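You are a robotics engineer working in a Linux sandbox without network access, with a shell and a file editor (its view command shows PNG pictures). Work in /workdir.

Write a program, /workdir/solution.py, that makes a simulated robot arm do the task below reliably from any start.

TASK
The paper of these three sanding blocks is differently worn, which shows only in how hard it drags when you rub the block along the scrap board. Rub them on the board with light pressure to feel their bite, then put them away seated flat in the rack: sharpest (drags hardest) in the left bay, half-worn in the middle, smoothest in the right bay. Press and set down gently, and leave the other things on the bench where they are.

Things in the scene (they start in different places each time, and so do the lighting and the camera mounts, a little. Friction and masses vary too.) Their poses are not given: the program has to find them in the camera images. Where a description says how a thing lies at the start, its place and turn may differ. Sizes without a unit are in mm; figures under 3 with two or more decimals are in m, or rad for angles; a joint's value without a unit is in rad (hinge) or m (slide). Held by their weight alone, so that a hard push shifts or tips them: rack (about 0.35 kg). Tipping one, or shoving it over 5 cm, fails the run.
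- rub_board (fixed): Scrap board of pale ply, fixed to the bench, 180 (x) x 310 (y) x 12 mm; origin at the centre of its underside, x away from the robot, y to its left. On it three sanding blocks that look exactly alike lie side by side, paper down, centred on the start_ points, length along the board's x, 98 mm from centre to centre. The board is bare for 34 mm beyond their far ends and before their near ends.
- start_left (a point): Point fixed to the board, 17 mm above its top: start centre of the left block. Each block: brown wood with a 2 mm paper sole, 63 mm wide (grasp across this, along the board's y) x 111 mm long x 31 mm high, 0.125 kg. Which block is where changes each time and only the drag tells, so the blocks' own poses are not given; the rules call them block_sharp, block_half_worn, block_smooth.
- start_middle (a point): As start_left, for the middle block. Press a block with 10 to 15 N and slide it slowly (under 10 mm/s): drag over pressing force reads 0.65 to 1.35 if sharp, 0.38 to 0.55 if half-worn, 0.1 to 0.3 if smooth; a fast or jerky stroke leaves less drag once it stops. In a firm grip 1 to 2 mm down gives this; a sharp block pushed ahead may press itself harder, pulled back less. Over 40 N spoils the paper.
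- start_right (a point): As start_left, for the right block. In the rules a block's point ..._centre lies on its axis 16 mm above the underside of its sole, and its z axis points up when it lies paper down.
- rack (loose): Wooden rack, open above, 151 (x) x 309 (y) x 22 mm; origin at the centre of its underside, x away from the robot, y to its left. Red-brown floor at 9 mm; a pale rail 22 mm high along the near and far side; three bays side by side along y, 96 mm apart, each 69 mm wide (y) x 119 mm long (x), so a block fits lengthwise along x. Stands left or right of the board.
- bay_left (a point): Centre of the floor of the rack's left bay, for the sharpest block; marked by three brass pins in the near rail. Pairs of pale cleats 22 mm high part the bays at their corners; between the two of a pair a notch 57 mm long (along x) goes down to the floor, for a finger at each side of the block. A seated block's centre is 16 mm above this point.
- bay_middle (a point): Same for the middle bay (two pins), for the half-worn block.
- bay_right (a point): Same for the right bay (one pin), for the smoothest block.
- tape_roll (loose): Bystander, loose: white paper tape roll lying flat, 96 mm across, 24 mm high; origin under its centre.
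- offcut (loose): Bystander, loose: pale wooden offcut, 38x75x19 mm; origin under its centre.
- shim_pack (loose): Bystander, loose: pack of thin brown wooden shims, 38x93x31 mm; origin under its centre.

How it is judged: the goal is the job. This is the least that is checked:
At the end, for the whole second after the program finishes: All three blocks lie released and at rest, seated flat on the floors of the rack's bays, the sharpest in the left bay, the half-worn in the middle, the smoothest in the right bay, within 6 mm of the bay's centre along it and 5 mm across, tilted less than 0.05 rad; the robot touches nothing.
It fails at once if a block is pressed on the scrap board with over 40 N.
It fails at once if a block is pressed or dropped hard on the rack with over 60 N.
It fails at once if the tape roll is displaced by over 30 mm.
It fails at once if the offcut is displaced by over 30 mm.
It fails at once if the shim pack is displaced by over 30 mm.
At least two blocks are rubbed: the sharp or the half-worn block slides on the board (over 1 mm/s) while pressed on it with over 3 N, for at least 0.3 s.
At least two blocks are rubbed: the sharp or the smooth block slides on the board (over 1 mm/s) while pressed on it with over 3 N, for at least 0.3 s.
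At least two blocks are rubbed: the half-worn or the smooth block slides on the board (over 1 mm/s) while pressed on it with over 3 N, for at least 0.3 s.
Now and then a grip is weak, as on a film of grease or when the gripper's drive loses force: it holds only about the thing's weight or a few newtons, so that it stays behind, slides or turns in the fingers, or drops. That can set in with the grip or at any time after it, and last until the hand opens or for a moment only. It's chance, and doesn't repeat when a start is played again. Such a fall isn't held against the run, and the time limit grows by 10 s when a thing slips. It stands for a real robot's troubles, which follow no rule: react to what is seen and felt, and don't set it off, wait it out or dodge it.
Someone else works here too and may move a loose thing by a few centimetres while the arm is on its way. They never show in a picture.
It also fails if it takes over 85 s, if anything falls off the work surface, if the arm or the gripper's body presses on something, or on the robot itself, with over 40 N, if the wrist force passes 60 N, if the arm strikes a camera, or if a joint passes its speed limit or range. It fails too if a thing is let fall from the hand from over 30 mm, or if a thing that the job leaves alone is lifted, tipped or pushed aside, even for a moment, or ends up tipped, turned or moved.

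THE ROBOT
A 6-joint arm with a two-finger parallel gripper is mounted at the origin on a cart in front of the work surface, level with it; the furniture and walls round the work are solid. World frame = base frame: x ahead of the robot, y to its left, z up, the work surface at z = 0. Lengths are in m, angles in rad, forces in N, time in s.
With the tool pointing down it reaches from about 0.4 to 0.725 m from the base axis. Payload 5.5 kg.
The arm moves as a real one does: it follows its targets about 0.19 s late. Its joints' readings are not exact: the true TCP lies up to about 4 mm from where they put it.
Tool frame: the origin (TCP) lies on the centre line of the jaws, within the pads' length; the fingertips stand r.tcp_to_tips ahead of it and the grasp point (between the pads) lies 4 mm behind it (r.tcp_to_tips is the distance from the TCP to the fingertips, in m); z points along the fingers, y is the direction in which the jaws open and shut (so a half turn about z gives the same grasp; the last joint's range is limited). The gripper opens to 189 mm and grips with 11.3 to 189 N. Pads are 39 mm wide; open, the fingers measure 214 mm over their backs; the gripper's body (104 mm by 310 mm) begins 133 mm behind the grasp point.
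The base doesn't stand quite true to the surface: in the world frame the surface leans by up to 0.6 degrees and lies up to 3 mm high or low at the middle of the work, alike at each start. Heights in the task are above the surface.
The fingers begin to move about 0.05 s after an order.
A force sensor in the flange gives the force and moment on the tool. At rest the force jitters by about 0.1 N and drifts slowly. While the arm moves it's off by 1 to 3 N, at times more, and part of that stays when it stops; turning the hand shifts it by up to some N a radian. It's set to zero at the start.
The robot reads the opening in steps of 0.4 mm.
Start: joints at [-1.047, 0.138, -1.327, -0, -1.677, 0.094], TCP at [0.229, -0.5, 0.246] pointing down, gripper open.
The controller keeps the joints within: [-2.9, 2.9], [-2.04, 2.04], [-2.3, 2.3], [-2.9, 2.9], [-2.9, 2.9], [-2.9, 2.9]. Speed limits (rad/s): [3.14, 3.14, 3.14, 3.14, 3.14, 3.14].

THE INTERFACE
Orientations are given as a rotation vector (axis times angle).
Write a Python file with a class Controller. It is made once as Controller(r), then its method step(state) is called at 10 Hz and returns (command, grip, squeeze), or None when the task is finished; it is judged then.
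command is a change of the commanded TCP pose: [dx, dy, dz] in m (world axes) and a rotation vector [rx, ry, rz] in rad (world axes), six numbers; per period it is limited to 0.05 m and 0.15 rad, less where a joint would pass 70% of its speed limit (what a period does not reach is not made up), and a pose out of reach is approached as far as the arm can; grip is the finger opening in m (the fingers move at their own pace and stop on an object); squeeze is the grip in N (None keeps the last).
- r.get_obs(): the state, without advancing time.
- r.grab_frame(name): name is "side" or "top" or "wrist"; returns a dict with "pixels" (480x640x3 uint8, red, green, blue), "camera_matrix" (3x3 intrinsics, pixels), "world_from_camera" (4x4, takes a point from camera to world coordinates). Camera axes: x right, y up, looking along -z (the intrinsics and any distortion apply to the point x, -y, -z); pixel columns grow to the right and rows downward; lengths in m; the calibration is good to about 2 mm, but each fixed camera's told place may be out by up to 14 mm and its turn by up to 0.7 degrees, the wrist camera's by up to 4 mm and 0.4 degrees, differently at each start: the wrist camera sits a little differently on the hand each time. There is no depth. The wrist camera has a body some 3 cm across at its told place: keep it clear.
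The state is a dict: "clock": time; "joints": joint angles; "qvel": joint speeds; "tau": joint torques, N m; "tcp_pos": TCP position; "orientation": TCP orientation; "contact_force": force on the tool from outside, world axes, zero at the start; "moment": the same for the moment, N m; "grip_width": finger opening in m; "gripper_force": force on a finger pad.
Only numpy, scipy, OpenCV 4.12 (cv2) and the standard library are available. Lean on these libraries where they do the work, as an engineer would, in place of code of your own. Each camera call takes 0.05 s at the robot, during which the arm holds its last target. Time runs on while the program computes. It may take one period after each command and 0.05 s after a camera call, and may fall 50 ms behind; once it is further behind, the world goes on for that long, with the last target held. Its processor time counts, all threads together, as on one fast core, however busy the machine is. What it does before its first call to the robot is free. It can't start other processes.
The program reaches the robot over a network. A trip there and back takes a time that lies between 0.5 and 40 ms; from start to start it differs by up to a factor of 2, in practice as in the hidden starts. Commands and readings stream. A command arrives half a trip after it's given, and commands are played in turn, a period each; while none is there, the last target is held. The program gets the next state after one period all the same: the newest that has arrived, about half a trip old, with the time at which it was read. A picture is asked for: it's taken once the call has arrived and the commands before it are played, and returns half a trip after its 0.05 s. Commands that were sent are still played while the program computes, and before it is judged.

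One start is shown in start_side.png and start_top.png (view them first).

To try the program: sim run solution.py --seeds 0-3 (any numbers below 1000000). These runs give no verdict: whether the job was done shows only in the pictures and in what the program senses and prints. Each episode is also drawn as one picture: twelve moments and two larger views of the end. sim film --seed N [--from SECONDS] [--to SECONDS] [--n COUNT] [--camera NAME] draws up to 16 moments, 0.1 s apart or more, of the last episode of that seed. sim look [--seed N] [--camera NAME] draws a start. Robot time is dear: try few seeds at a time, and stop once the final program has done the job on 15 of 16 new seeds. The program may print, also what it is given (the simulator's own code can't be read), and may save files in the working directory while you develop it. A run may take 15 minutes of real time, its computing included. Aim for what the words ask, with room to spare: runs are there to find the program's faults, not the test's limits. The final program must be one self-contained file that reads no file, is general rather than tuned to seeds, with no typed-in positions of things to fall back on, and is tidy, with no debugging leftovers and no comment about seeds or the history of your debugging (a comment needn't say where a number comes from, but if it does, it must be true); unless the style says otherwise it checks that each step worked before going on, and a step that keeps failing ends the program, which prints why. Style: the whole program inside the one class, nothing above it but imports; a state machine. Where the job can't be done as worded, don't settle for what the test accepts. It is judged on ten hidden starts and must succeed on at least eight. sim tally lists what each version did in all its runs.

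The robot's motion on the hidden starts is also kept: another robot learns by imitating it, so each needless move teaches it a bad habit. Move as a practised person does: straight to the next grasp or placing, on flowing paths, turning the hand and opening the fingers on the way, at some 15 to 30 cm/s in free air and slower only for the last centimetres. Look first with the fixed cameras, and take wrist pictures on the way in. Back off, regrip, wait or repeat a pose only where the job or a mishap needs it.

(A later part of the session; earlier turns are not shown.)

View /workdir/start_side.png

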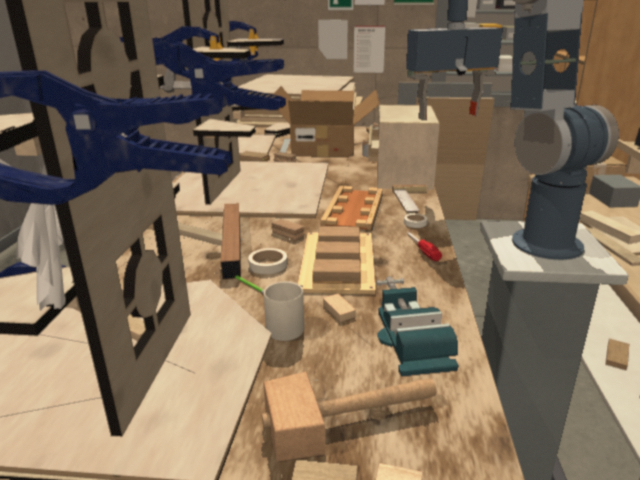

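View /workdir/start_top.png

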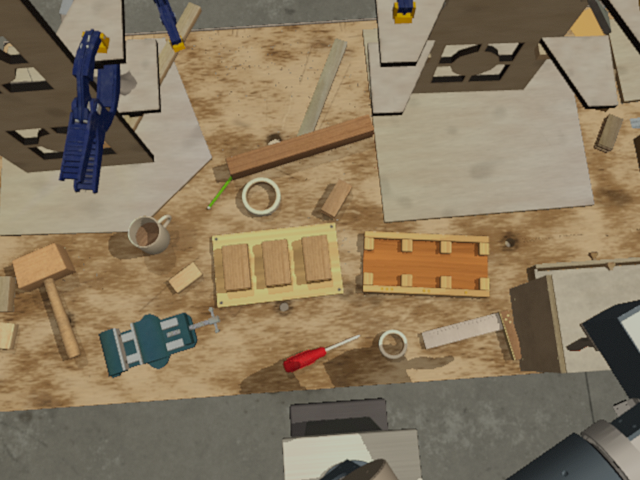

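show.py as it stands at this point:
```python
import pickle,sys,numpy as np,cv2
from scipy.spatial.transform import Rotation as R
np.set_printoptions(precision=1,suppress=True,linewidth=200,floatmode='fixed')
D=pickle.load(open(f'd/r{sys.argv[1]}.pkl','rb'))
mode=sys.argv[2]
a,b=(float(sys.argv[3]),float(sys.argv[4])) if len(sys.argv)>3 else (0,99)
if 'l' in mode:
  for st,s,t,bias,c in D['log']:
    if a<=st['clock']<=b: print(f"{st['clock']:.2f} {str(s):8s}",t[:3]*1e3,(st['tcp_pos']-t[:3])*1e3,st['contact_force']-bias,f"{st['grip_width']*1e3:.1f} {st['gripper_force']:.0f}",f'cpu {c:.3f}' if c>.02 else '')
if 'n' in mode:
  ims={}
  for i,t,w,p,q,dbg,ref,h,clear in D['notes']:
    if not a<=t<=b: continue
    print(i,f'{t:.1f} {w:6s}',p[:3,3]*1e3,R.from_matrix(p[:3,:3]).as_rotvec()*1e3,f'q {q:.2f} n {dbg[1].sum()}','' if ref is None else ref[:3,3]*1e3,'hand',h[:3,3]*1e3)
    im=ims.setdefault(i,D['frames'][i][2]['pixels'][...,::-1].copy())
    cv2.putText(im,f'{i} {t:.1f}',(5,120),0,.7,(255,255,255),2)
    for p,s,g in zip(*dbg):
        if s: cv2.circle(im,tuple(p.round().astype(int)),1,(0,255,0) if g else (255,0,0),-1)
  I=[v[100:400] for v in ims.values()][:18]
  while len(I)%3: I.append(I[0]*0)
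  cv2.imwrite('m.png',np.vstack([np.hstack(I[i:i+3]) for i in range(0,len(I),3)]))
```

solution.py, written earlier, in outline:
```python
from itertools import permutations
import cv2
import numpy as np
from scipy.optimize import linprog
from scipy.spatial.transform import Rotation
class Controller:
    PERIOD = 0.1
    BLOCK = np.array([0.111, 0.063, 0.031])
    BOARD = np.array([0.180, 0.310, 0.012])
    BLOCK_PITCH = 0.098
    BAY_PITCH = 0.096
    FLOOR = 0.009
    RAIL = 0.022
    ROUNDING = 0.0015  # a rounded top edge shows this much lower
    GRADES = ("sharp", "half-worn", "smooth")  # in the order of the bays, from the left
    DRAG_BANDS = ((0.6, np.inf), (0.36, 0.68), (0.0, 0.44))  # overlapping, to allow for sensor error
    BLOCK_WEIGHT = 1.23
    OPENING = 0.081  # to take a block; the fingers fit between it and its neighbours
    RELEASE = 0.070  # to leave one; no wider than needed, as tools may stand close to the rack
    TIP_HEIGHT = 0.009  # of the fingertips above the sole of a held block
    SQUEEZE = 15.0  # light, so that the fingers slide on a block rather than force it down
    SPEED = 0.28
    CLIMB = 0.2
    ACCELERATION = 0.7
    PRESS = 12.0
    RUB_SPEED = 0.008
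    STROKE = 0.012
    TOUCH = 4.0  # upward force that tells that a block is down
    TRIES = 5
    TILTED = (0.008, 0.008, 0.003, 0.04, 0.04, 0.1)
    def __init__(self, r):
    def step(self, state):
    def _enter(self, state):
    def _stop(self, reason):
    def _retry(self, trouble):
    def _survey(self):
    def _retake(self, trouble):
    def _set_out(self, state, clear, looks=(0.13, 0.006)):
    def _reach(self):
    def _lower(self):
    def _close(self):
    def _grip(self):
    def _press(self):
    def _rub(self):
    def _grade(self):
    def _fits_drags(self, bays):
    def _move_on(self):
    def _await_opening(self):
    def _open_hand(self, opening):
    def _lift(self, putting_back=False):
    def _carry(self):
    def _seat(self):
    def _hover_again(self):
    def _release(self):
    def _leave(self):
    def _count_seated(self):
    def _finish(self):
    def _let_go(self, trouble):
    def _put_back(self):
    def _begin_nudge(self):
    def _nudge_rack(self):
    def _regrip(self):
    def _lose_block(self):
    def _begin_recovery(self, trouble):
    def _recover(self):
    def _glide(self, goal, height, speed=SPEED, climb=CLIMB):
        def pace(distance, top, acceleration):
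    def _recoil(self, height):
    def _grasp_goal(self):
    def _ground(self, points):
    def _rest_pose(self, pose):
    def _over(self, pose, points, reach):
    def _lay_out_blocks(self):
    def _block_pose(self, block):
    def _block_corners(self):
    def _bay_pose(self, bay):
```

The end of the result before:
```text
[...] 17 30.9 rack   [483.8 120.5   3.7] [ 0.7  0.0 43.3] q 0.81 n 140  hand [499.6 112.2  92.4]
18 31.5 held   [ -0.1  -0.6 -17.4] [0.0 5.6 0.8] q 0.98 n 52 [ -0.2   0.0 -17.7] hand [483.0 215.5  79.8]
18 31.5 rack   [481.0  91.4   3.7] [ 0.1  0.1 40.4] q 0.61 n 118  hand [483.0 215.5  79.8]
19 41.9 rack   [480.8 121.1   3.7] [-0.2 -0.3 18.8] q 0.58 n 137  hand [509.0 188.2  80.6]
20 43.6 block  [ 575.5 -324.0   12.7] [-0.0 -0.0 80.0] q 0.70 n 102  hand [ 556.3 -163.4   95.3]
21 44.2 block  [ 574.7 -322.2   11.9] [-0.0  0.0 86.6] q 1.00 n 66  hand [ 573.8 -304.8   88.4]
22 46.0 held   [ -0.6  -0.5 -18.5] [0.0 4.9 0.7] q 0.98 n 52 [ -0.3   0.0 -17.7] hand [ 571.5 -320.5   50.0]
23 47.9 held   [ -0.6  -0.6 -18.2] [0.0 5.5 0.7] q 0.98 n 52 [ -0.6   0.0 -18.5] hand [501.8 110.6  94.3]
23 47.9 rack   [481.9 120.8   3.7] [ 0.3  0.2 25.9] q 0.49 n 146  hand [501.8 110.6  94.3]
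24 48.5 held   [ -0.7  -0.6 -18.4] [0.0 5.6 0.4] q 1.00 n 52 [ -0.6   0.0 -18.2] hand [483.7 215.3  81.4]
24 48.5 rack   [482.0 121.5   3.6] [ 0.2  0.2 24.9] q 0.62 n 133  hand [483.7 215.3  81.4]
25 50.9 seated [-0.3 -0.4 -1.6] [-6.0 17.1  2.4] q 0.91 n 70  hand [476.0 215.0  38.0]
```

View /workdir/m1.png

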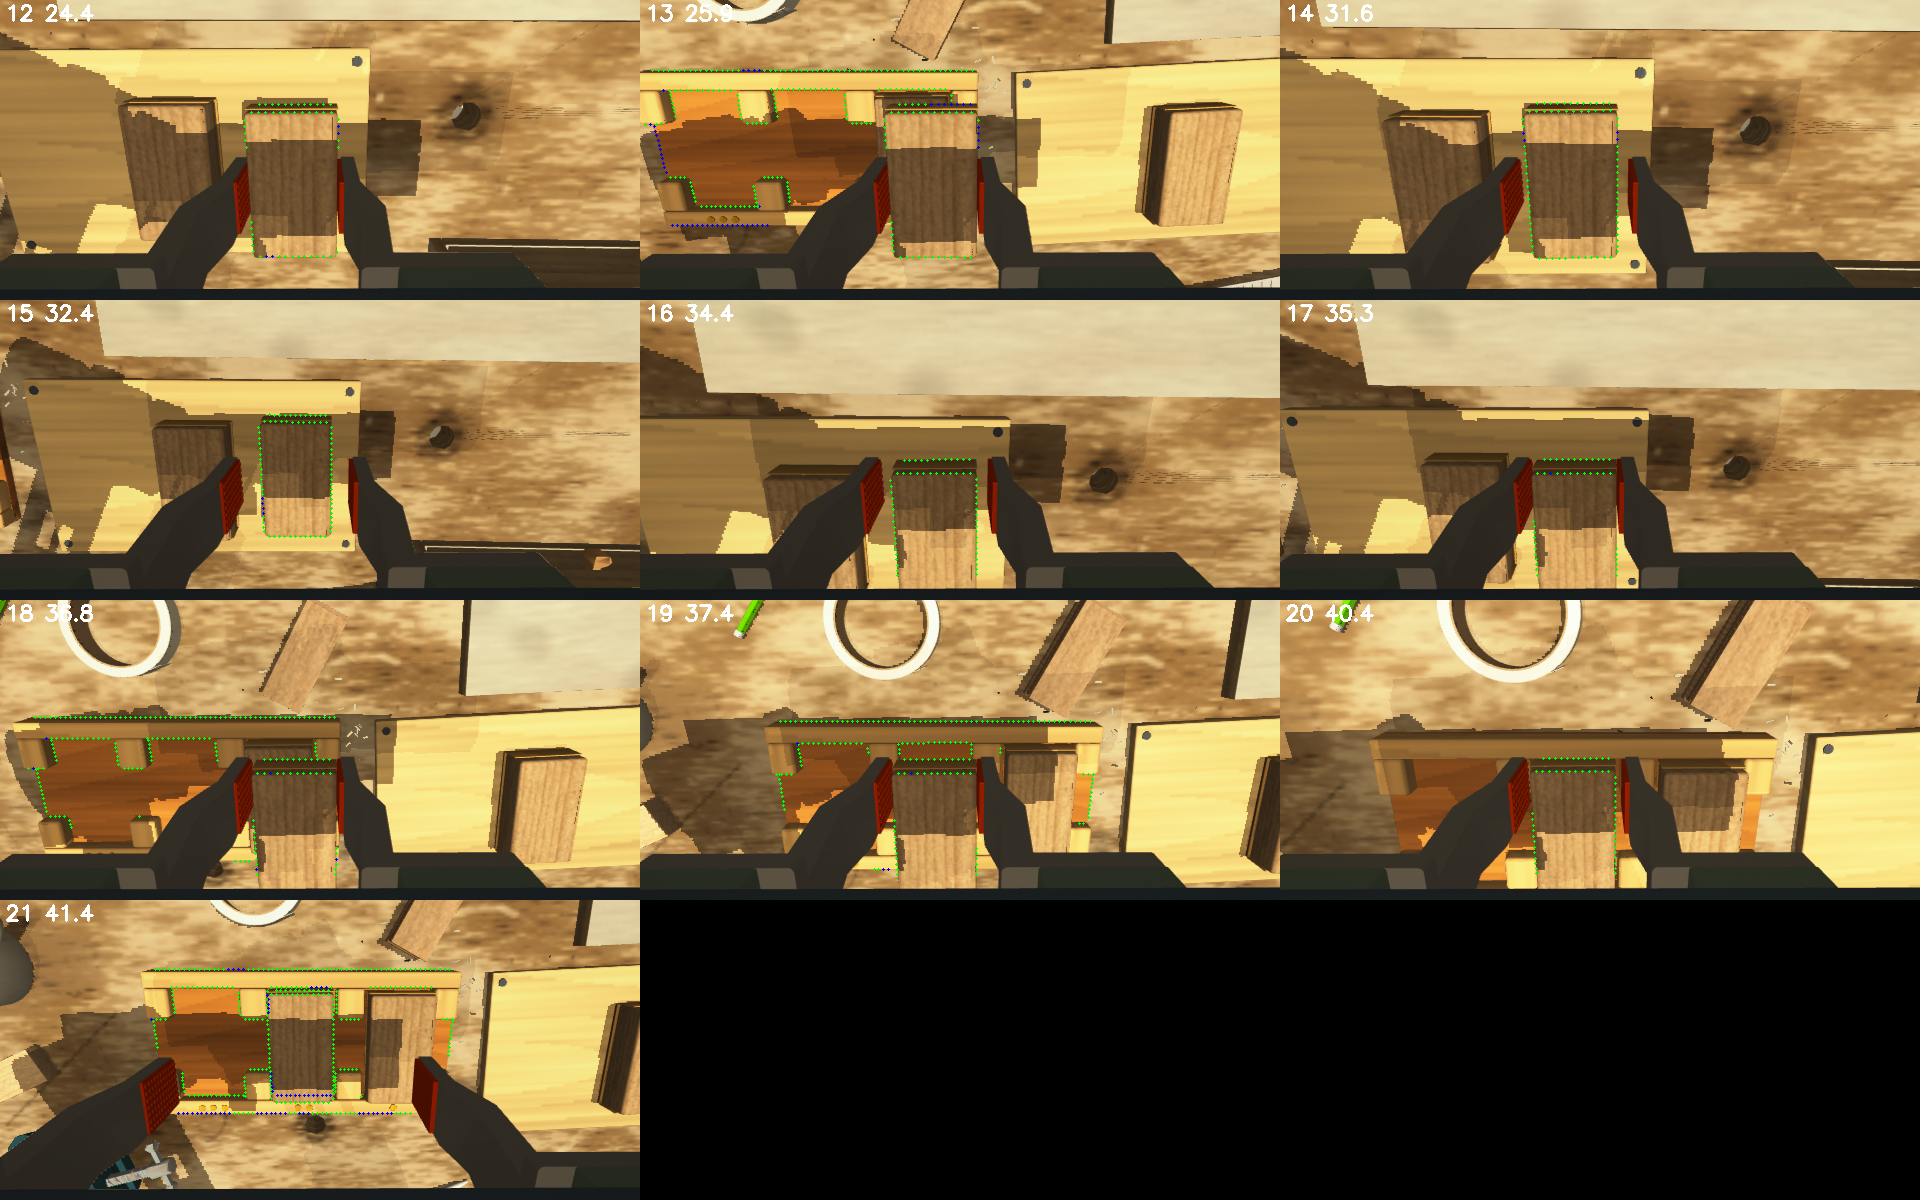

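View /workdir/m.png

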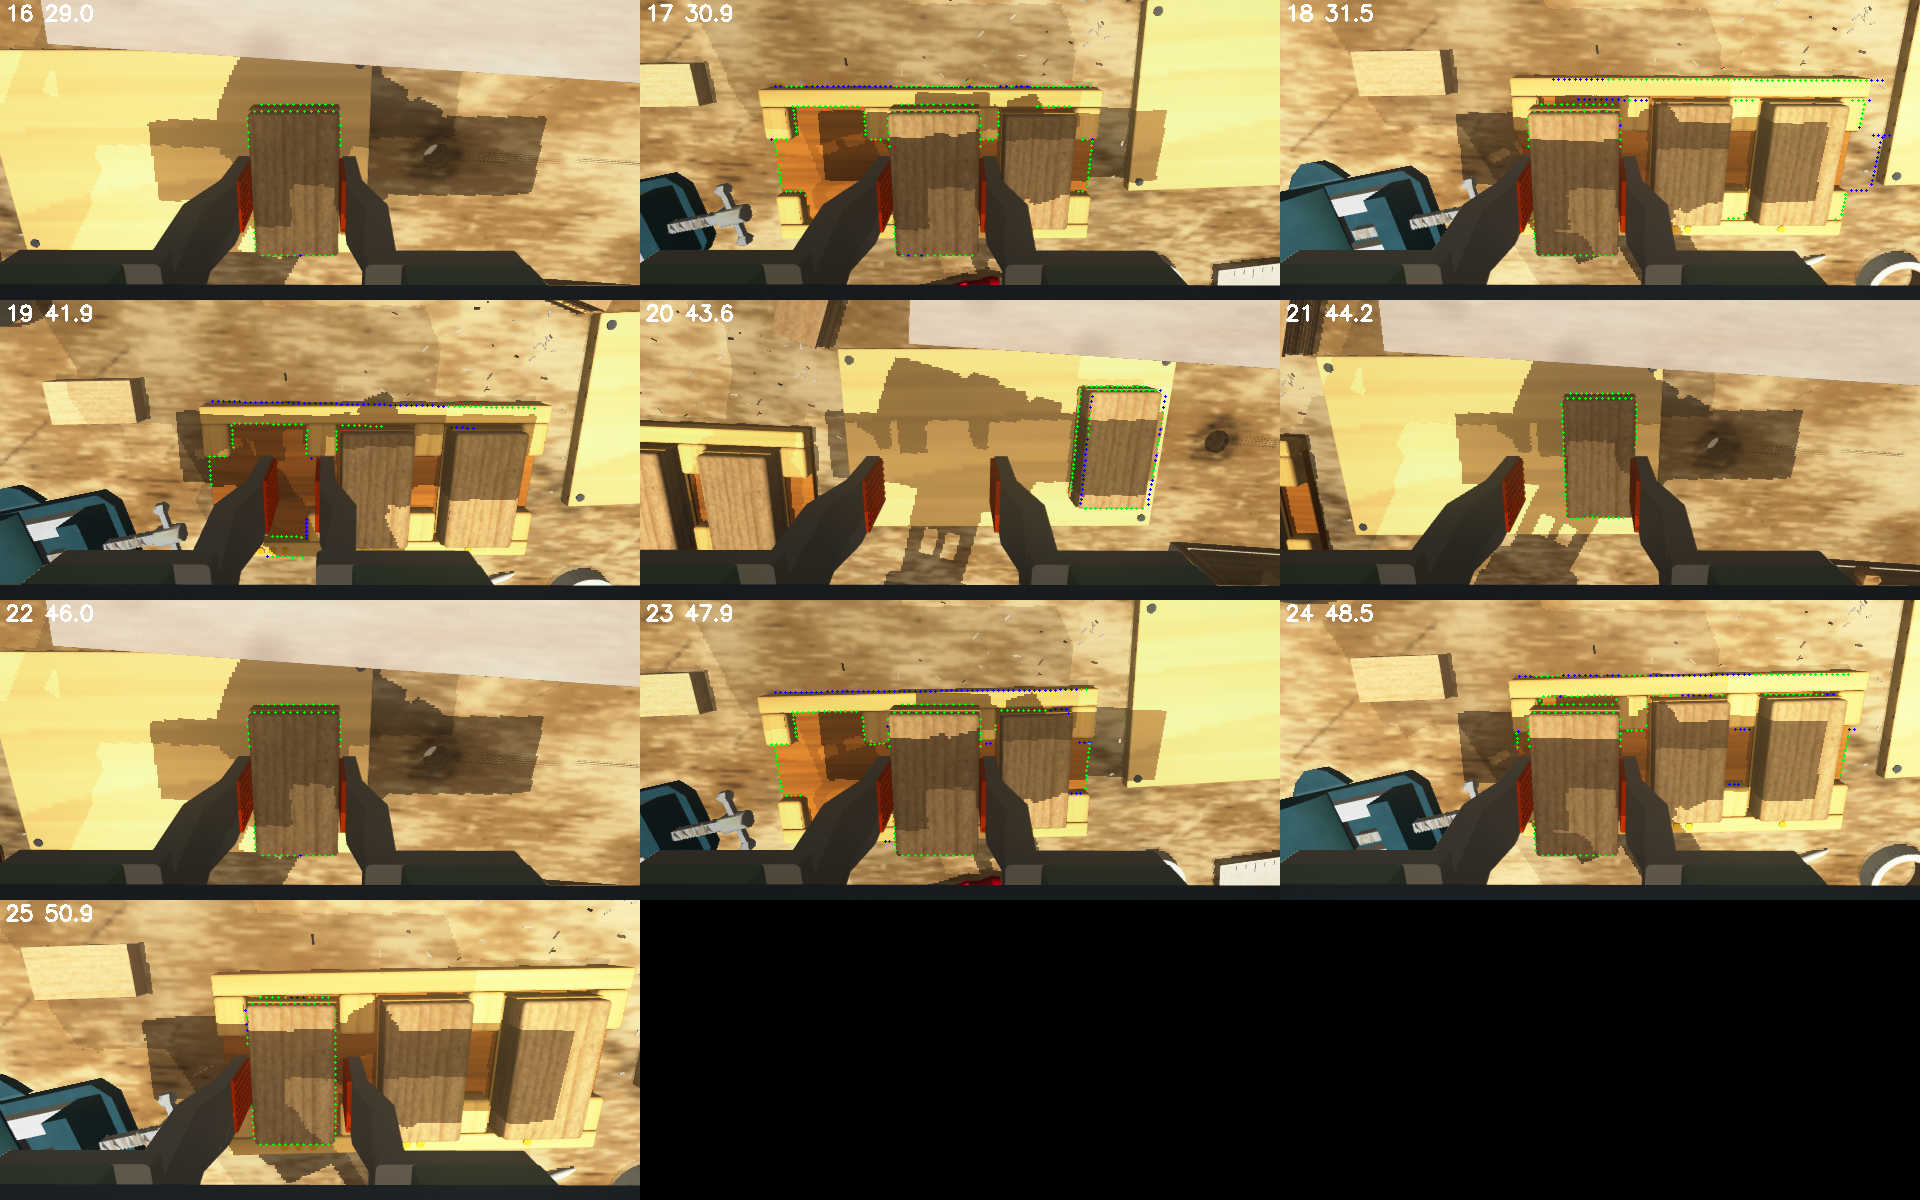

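```bash
cd /workdir && ls d | wc -l; grep -rhoE "rack was moved [0-9]+ mm at [0-9.]+ s" /tmp/bash_jobs.*/*/stdout | sort | uniq -c | sort -k8 -n | awk '{print $5,$8}' | tr '\n' ';'; cat > off.py <<'EOF'
import pickle,glob,numpy as np,cv2,os,importlib,sys
import solution
np.set_printoptions(precision=1,suppress=True,linewidth=200,floatmode='fixed')
class Fake:
    def __init__(s,D): s.D=D; s.f=None; s.tcp_to_tips=TT
    def get_obs(s): return s.D['log'][0][0]
    def grab_frame(s,n): return s.f
TT=0.0087
def episodes():
    for p in sorted(glob.glob('d/r*.pkl'),key=os.path.getmtime):
        D=pickle.load(open(p,'rb'))
        if not D.get('notes') or len(D['notes'][0])<9 or D['frames'][0][1]!='wrist': continue
        r=Fake(D); c=solution.Controller(r); r.f=D['frames'][0][2]; c._calibrate_wrist()
        yield p[3:-4],D,c
def view(D,c,n):
    v=c._view(D['frames'][n[0]][2]); v['hand']=n[7]; v['camera']=n[7]@c.mount; v['clear']=n[8]; return v
EOF
python - <<'EOF'
from off import *
for id,D,c in episodes():
    R=[n for n in D['notes'] if n[2]=='rack']
    print(id,len(R),R[0][3][:3,3]*1e3 if R else '', ' '.join(f'{n[4]:.2f}' for n in R[:8]))
print(c.mount)
EOF
```

```text
50
90995 6 [ 571.7 -208.3    1.0] 0.85 0.95 0.73 0.99 0.80 0.76
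82082 6 [559.6 175.0   4.1] 0.93 0.99 0.87 1.00 0.87 0.99
22221 6 [ 522.8 -231.9   -0.3] 0.95 0.91 0.92 0.98 0.89 0.86
22343 7 [ 527.4 -213.5    1.7] 0.94 0.94 0.94 0.94 0.93 0.98 0.92
51747 6 [ 542.4 -221.5   -1.8] 0.94 0.95 0.75 0.98 0.98 0.95
22558 7 [ 526.3 -197.1    2.4] 0.90 0.92 0.97 0.86 0.91 0.92 0.85
26119 6 [588.0 212.7   5.4] 0.93 0.93 0.98 0.94 0.98 0.97
36024 6 [581.7 206.7   4.1] 0.96 0.99 0.99 0.96 0.98 0.99
50680 7 [555.9 155.3   2.9] 0.89 0.93 0.96 0.78 0.82 0.81 0.62
83348 7 [ 517.0 -232.3    0.1] 0.98 0.99 0.84 0.91 0.96 0.79 0.87
29021 6 [ 530.0 -227.1    0.3] 0.72 0.75 0.64 0.74 0.63 0.74
7543 6 [547.9 193.1   3.9] 0.90 0.86 0.83 0.79 0.89 0.81
6612 7 [480.0 145.2   1.1] 0.98 0.76 0.83 0.82 0.96 0.82 0.92
27201 6 [483.4 161.7   4.4] 0.96 0.89 0.98 0.79 0.77 0.76
81542 8 [ 560.5 -176.0    0.6] 0.76 0.74 0.96 0.80 0.79 0.72 0.72 0.90
33584 9 [475.7 126.9   2.7] 1.00 0.90 0.80 0.70 0.79 0.75 0.73 0.70
7960 8 [ 533.1 -195.3    0.6] 0.95 0.93 0.99 0.92 0.93 0.93 0.96 0.97
93503 9 [482.2 152.9  -4.2] 0.37 0.84 0.65 0.51 0.58 0.95 0.71 0.65
27897 9 [488.2 155.0   4.2] 0.65 0.82 0.75 0.78 0.69 0.77 0.66 0.72
46856 9 [ 515.6 -210.5    1.2] 0.98 0.82 0.96 0.93 0.86 0.94 0.72 0.85
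13074 9 [445.5 153.9   3.8] 0.72 0.81 0.71 0.78 0.70 0.64 0.66 0.84
98216 9 [505.0 174.8   2.1] 0.98 0.98 0.95 0.99 1.00 0.90 0.90 0.99
29526 9 [483.6 120.0   3.3] 0.62 0.81 0.67 0.70 0.81 0.61 0.58 0.49
36906 8 [560.8 147.3   3.6] 0.94 0.90 0.82 0.99 0.98 0.77 0.90 0.91
31037 7 [460.0 178.0   2.8] 0.62 0.58 0.83 0.55 0.72 0.83 0.57
[[-0.0 -1.0 -0.3  0.1]
 [-1.0  0.0 -0.0 -0.0]
 [ 0.0  0.3 -1.0  0.2]
 [ 0.0  0.0  0.0  1.0]]
```

```bash
cd /workdir && cat > det.py <<'EOF'
from off import *
ims=[]
for id,D,c in episodes():
    n=[n for n in D['notes'] if n[2]=='block'][0]
    wood=np.median(c._top_colours(view(D,c,n),n[3]),axis=0)
    out=[]
    for n in [n for n in D['notes'] if n[2]=='rack' and n[4]>.5]:
        v=view(D,c,n); res=[]
        im=D['frames'][n[0]][2]['pixels'][...,::-1].copy()
        for side in (1,-1):
            P=c._corners(np.arange(-.058,.0581,.002),np.arange(.015,.0621,.002),(0.043,))
            room=np.where(np.abs(P[:,0])<.025,.06,.038)
            P,room=P[P[:,1]<room],room[P[:,1]<room]
            W=c._apply(n[3],(P+(0,.096,0))*(1,side,1))
            at=c._project(v,W)[None].astype(np.float32)
            col=cv2.remap(v['image'],at,None,cv2.INTER_LINEAR)[0]
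            ok=cv2.remap(v['clear'],at,None,cv2.INTER_NEAREST)[0]>0
            grey=ok&(col[:,1]-wood[1]>.28)&(wood[0]-col[:,0]>.15)
            d=np.sort((room-P[:,1])[grey])[::-1]
            res.append(f"{ok.mean():.1f}/{grey.sum()}"+(f"/{d[4]*1e3:.0f}mm" if len(d)>4 else ''))
            if grey.sum()>2:
                for p,g,o in zip(at[0],grey,ok):
                    if g: im[int(p[1]),int(p[0])]=(0,0,255)
                    elif o: im[int(p[1]),int(p[0])]=(0,255,0)
                cv2.putText(im,f'{id} {n[1]:.1f} {res[-1]}',(5,130),0,.7,(255,255,255),2); ims.append(im[100:400])
        out.append(' '.join(res))
    print(id,np.round(wood*100),' | '.join(out))
print(len(ims))
I=ims[:24]
while len(I)%3: I.append(I[0]*0)
cv2.imwrite('m.png',np.vstack([np.hstack(I[i:i+3]) for i in range(0,len(I),3)]))
EOF
python det.py; sim tally | tail -30
```

View /workdir/m.png

```text
90995 [ 28.0 -52.0] 0.6/0 0.9/0 | 0.9/0 0.6/0 | 1.0/0 0.0/0 | 0.0/0 0.5/0 | 0.0/0 0.4/0 | 0.4/0 0.5/0
82082 [ 32.0 -51.0] 1.0/0 0.7/0 | 0.5/0 1.0/0 | 0.0/0 1.0/0 | 0.0/0 0.0/0 | 0.0/0 0.0/0 | 0.5/0 0.4/0
22221 [ 28.0 -54.0] 0.1/0 0.1/0 | 0.7/0 0.9/0 | 0.7/0 0.0/0 | 0.0/0 0.9/0 | 0.2/0 0.9/0 | 0.5/1 0.5/0
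22343 [ 36.0 -64.0] 0.8/0 1.0/0 | 1.0/0 0.6/0 | 1.0/0 0.0/0 | 1.0/0 0.0/0 | 0.0/0 0.5/0 | 0.0/0 0.2/0 | 0.4/0 0.5/0
51747 [ 34.0 -58.0] 0.2/0 0.3/0 | 0.6/0 0.9/0 | 0.7/0 0.0/0 | 0.0/0 0.9/0 | 0.2/0 0.9/0 | 0.5/0 0.5/0
22558 [ 31.0 -51.0] 1.0/0 0.0/0 | 1.0/0 0.0/0 | 0.0/0 0.9/0 | 0.0/0 0.5/0 | 0.5/0 1.0/0 | 0.2/0 1.0/0 | 0.5/0 0.7/0
26119 [ 28.0 -48.0] 0.0/0 0.1/0 | 0.9/0 0.8/0 | 1.0/0 0.6/0 | 0.5/0 1.0/0 | 0.0/0 0.7/0 | 0.0/0 0.0/0
36024 [ 30.0 -48.0] 0.9/0 0.9/0 | 0.4/0 0.9/0 | 0.0/0 0.2/0 | 0.5/0 0.8/0 | 0.0/0 0.9/0 | 0.0/0 0.0/0
50680 [ 33.0 -51.0] 0.0/0 1.0/0 | 0.0/0 0.9/0 | 0.2/0 0.0/0 | 0.2/0 0.0/0 | 1.0/0 0.4/0 | 1.0/0 0.4/0 | 0.4/0 0.5/0
83348 [ 34.0 -65.0] 0.6/0 0.0/0 | 0.6/0 0.0/0 | 0.0/0 0.9/0 | 0.1/0 0.9/0 | 0.4/0 0.6/0 | 0.0/0 0.2/0 | 0.4/0 0.5/0
29021 [ 30.0 -53.0] 0.3/0 1.0/0 | 0.9/0 0.5/0 | 1.0/0 0.0/0 | 0.0/0 0.4/0 | 0.0/0 0.1/1 | 0.4/0 0.4/0
7543 [ 32.0 -56.0] 0.0/0 0.2/0 | 0.9/0 0.8/0 | 1.0/0 0.7/0 | 0.3/0 1.0/0 | 0.0/0 0.9/0 | 0.0/0 0.0/0
6612 [ 31.0 -51.0] 0.0/0 0.0/0 | 0.0/0 0.0/0 | 0.2/0 0.0/0 | 0.3/3 0.0/0 | 0.9/4 0.5/0 | 0.9/23/5mm 0.1/0 | 0.3/0 0.5/0
27201 [ 30.0 -53.0] 0.9/115/29mm 0.2/0 | 0.4/6/5mm 1.0/0 | 0.0/0 0.6/0 | 0.0/0 0.0/0 | 0.0/0 0.0/0 | 0.5/99/19mm 0.4/0
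81542 [ 34.0 -62.0] 0.8/0 0.6/0 | 0.1/0 1.0/0 | 0.8/0 0.9/0 | 0.8/0 0.0/0 | 0.0/0 0.9/0 | 1.0/0 1.0/0 | 0.4/0 1.0/0 | 0.4/0 0.2/0
33584 [ 31.0 -55.0] 0.0/0 0.1/0 | 0.4/0 0.9/0 | 0.0/0 0.1/0 | 0.4/0 0.0/0 | 0.0/0 0.0/0 | 0.8/0 0.0/0 | 0.9/0 0.4/0 | 0.9/0 0.4/0 | 0.1/0 0.4/3
7960 [ 30.0 -50.0] 0.9/0 0.0/0 | 0.0/0 0.9/0 | 0.1/0 0.9/0 | 0.1/0 0.1/0 | 0.0/0 1.0/0 | 0.4/0 1.0/0 | 0.4/0 1.0/0 | 0.5/0 0.2/0
93503 [ 29.0 -49.0] 0.5/0 0.7/0 | 0.8/0 0.9/0 | 0.0/0 0.1/0 | 0.1/0 0.8/0 | 0.0/0 0.1/0 | 0.3/0 0.0/0 | 0.7/0 0.4/0 | 0.1/0 0.5/0
27897 [ 28.0 -45.0] 0.7/23/11mm 0.0/0 | 0.8/15/3mm 0.9/0 | 0.7/0 0.6/0 | 0.9/36/7mm 0.8/0 | 1.0/2 0.8/0 | 0.8/15/3mm 1.0/0 | 0.1/0 1.0/0 | 0.0/0 0.3/0 | 0.1/0 0.1/0
46856 [ 31.0 -57.0] 0.7/0 0.9/0 | 0.8/0 1.0/0 | 0.6/0 0.9/0 | 0.6/1 0.2/0 | 0.4/0 0.0/0 | 0.0/0 0.5/0 | 1.0/0 0.5/0 | 0.0/0 0.5/0 | 0.4/0 0.5/0
13074 [ 30.0 -49.0] 0.8/179/25mm 0.7/0 | 0.0/21/7mm 0.9/0 | 0.5/116/23mm 0.4/0 | 0.0/0 0.6/0 | 1.0/120/17mm 1.0/0 | 0.3/75/25mm 0.0/0 | 0.4/160/21mm 0.9/0 | 0.0/0 0.3/0 | 0.2/15/25mm 0.0/0
98216 [ 30.0 -48.0] 0.0/0 0.1/0 | 0.6/0 0.0/0 | 0.8/0 0.0/0 | 0.8/0 0.4/0 | 0.8/0 0.4/0 | 0.1/0 0.4/0 | 0.1/0 0.4/0 | 0.8/0 0.4/0 | 0.0/0 0.4/0
29526 [ 26.0 -48.0] 0.7/0 0.0/0 | 0.8/0 0.9/0 | 0.0/0 0.2/0 | 0.6/0 0.0/0 | 0.8/0 0.4/0 | 0.0/0 0.9/7/11mm | 0.3/0 0.0/0 | 0.0/0 0.5/0
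36906 [ 28.0 -50.0] 0.0/0 0.5/0 | 0.6/0 0.0/0 | 0.8/0 0.0/0 | 0.8/0 0.0/0 | 0.5/0 0.3/0 | 0.6/0 0.3/0 | 1.0/0 0.4/0 | 0.1/0 0.5/0
31037 [ 31.0 -59.0] 0.8/192/37mm 0.8/0 | 0.4/18/27mm 0.4/0 | 0.0/20/17mm 0.6/0 | 1.0/203/37mm 1.0/0 | 0.4/20/27mm 0.4/0 | 0.0/25/19mm 0.6/0 | 1.0/206/37mm 1.0/0
26
versions 1-5: 30 runs
version 6, dev.py: 2 runs, on seeds 0-1; peak wrist force 26 N, highest fall 0 mm, largest shift of a thing to be left alone 0 mm
version 7, dev.py: 6 runs, on seeds 0-5; peak wrist force 26 N, highest fall 0 mm, largest shift of a thing to be left alone 0 mm
version 8, dev.py: 8 runs, on seeds 6-13; peak wrist force 26 N, highest fall 0 mm, largest shift of a thing to be left alone 0 mm
version 9, dev.py: 6 runs, on seeds 14-19; peak wrist force 62 N, highest fall 0 mm, largest shift of a thing to be left alone 0 mm
version 10, dev.py: 1 runs, on seeds 16; peak wrist force 32 N, highest fall 0 mm, largest shift of a thing to be left alone 0 mm
version 11, devi.py: 4 runs, on seeds 20-23; peak wrist force 64 N, highest fall 15 mm, largest shift of a thing to be left alone 0 mm
version 12, dev.py: 1 runs, on seeds 20; peak wrist force 33 N, highest fall 0 mm, largest shift of a thing to be left alone 0 mm
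version 13, devi.py: 4 runs, on seeds 21,24-26; peak wrist force 60 N, highest fall 39 mm, largest shift of a thing to be left alone 0 mm
version 14, devi.py: 5 runs, on seeds 25-29; peak wrist force 63 N, highest fall 40 mm, largest shift of a thing to be left alone 0 mm
version 15, dev.py: 2 runs, on seeds 20,27; peak wrist force 21 N, highest fall 1 mm, largest shift of a thing to be left alone 0 mm
version 16, dev.py: 5 runs, on seeds 20,27,100-101,103; peak wrist force 30 N, highest fall 4 mm, largest shift of a thing to be left alone 0 mm
version 17, solution.py as it stands: 4 runs, on seeds 100-103; peak wrist force 30 N, highest fall 3 mm, largest shift of a thing to be left alone 0 mm
```

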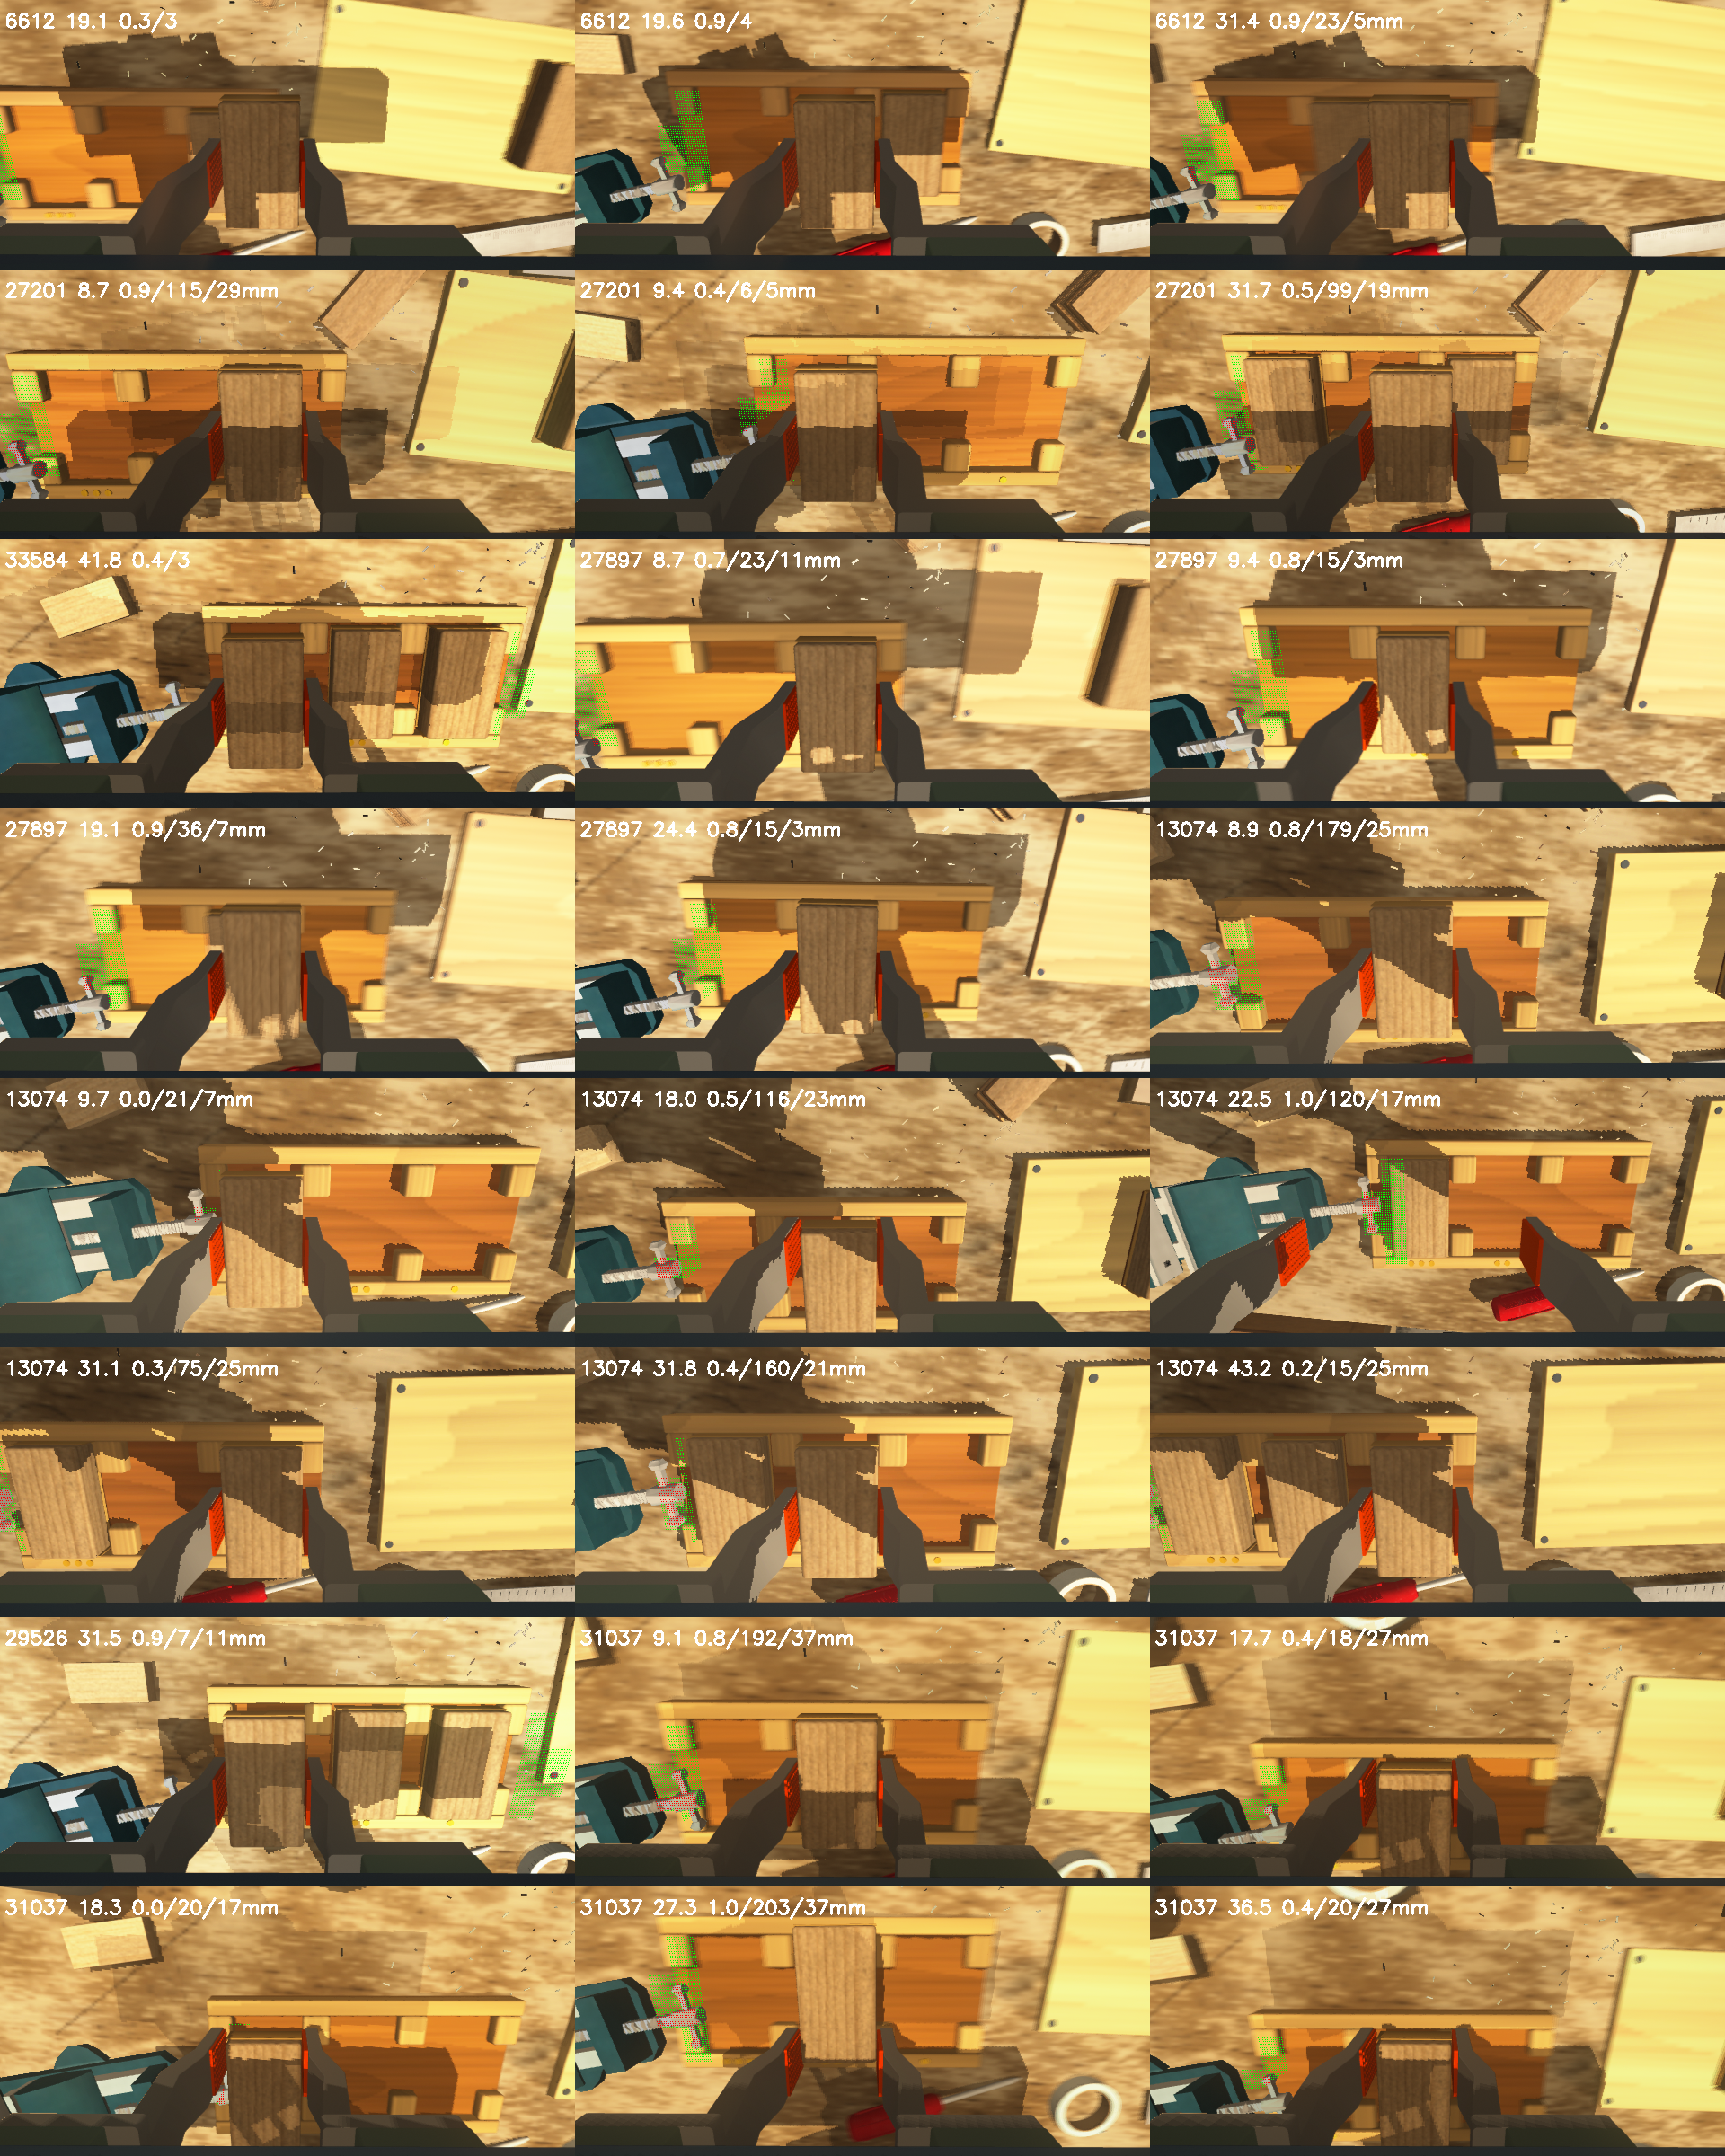

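```bash
cd /workdir && python show.py 98216 n 8 56 | grep rack; python show.py 98216 l 34.6 35.6;  python show.py 98216 n 19 36 >/dev/null
```

View /workdir/m.png

```text
5 8.4 rack   [505.0 174.8   2.1] [  0.3  -0.2 -66.1] q 0.98 n 95  hand [561.7 -57.6  69.5]
6 9.3 rack   [505.8 175.2   4.2] [  1.3  -0.8 -66.6] q 0.98 n 182  hand [500.5  77.2  59.5]
11 19.8 rack   [505.9 174.9   4.3] [  1.0  -0.3 -66.2] q 0.95 n 133  hand [527.6  62.8  92.7]
12 20.5 rack   [506.0 176.1   4.3] [  0.7  -0.4 -66.2] q 0.99 n 164  hand [509.8 171.9  80.5]
18 34.3 rack   [506.3 176.0   4.2] [  0.5  -0.1 -65.6] q 1.00 n 143  hand [519.1 163.8  89.0]
19 35.0 rack   [506.0 176.6   4.2] [  0.5  -0.1 -66.6] q 0.90 n 111  hand [512.0 268.5  78.0]
20 46.8 rack   [518.3 167.0   4.0] [   0.6   -0.2 -154.0] q 0.90 n 155  hand [568.4 252.3  82.6]
24 52.9 rack   [518.2 166.8   4.1] [   0.6   -0.2 -154.3] q 0.99 n 132  hand [541.3 133.4  91.1]
25 53.7 rack   [518.0 167.3   4.0] [   0.1   -0.1 -155.2] q 0.92 n 113  hand [535.1 260.7  72.1]
34.61 _carry   [511.6 262.8  87.6] [  3.6 -49.3   1.2] [-0.3 -1.6 -1.5] 63.3 15 
34.71 _carry   [510.9 270.1  80.6] [  3.2 -39.4   8.0] [-0.1 -2.3 -1.3] 63.3 15 
34.81 _carry   [510.8 271.9  67.3] [  2.3 -25.3  21.0] [-0.4  1.4 -1.0] 63.3 15 
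34.91 _seat    [510.8 271.9  61.1] [  0.4 -13.5  25.2] [1.5 2.3 1.4] 63.3 15 
35.01 _seat    [510.9 272.5  56.1] [-0.2 -6.4 24.0] [-2.2 -0.5 -0.9] 63.3 15 cpu 0.073
35.19 _seat    [510.9 272.5  51.9] [ 2.8  0.2 16.6] [-0.3 -0.8 -1.4] 63.3 15 
35.29 _seat    [510.9 272.5  48.6] [ 1.8  0.1 14.7] [-0.2 -2.3 -0.7] 63.3 15 
35.39 _carry   [510.9 272.5  66.7] [ 1.7  0.3 -8.0] [ 3.6 -2.3  4.4] 63.3 15 
35.49 _carry   [510.9 272.5  78.9] [  1.6   0.1 -24.5] [ 6.2 -3.5  2.7] 63.3 15 
35.59 _carry   [511.5 265.5  86.2] [ -0.1   6.5 -32.4] [ 4.9 -0.4 -0.0] 63.3 15
```

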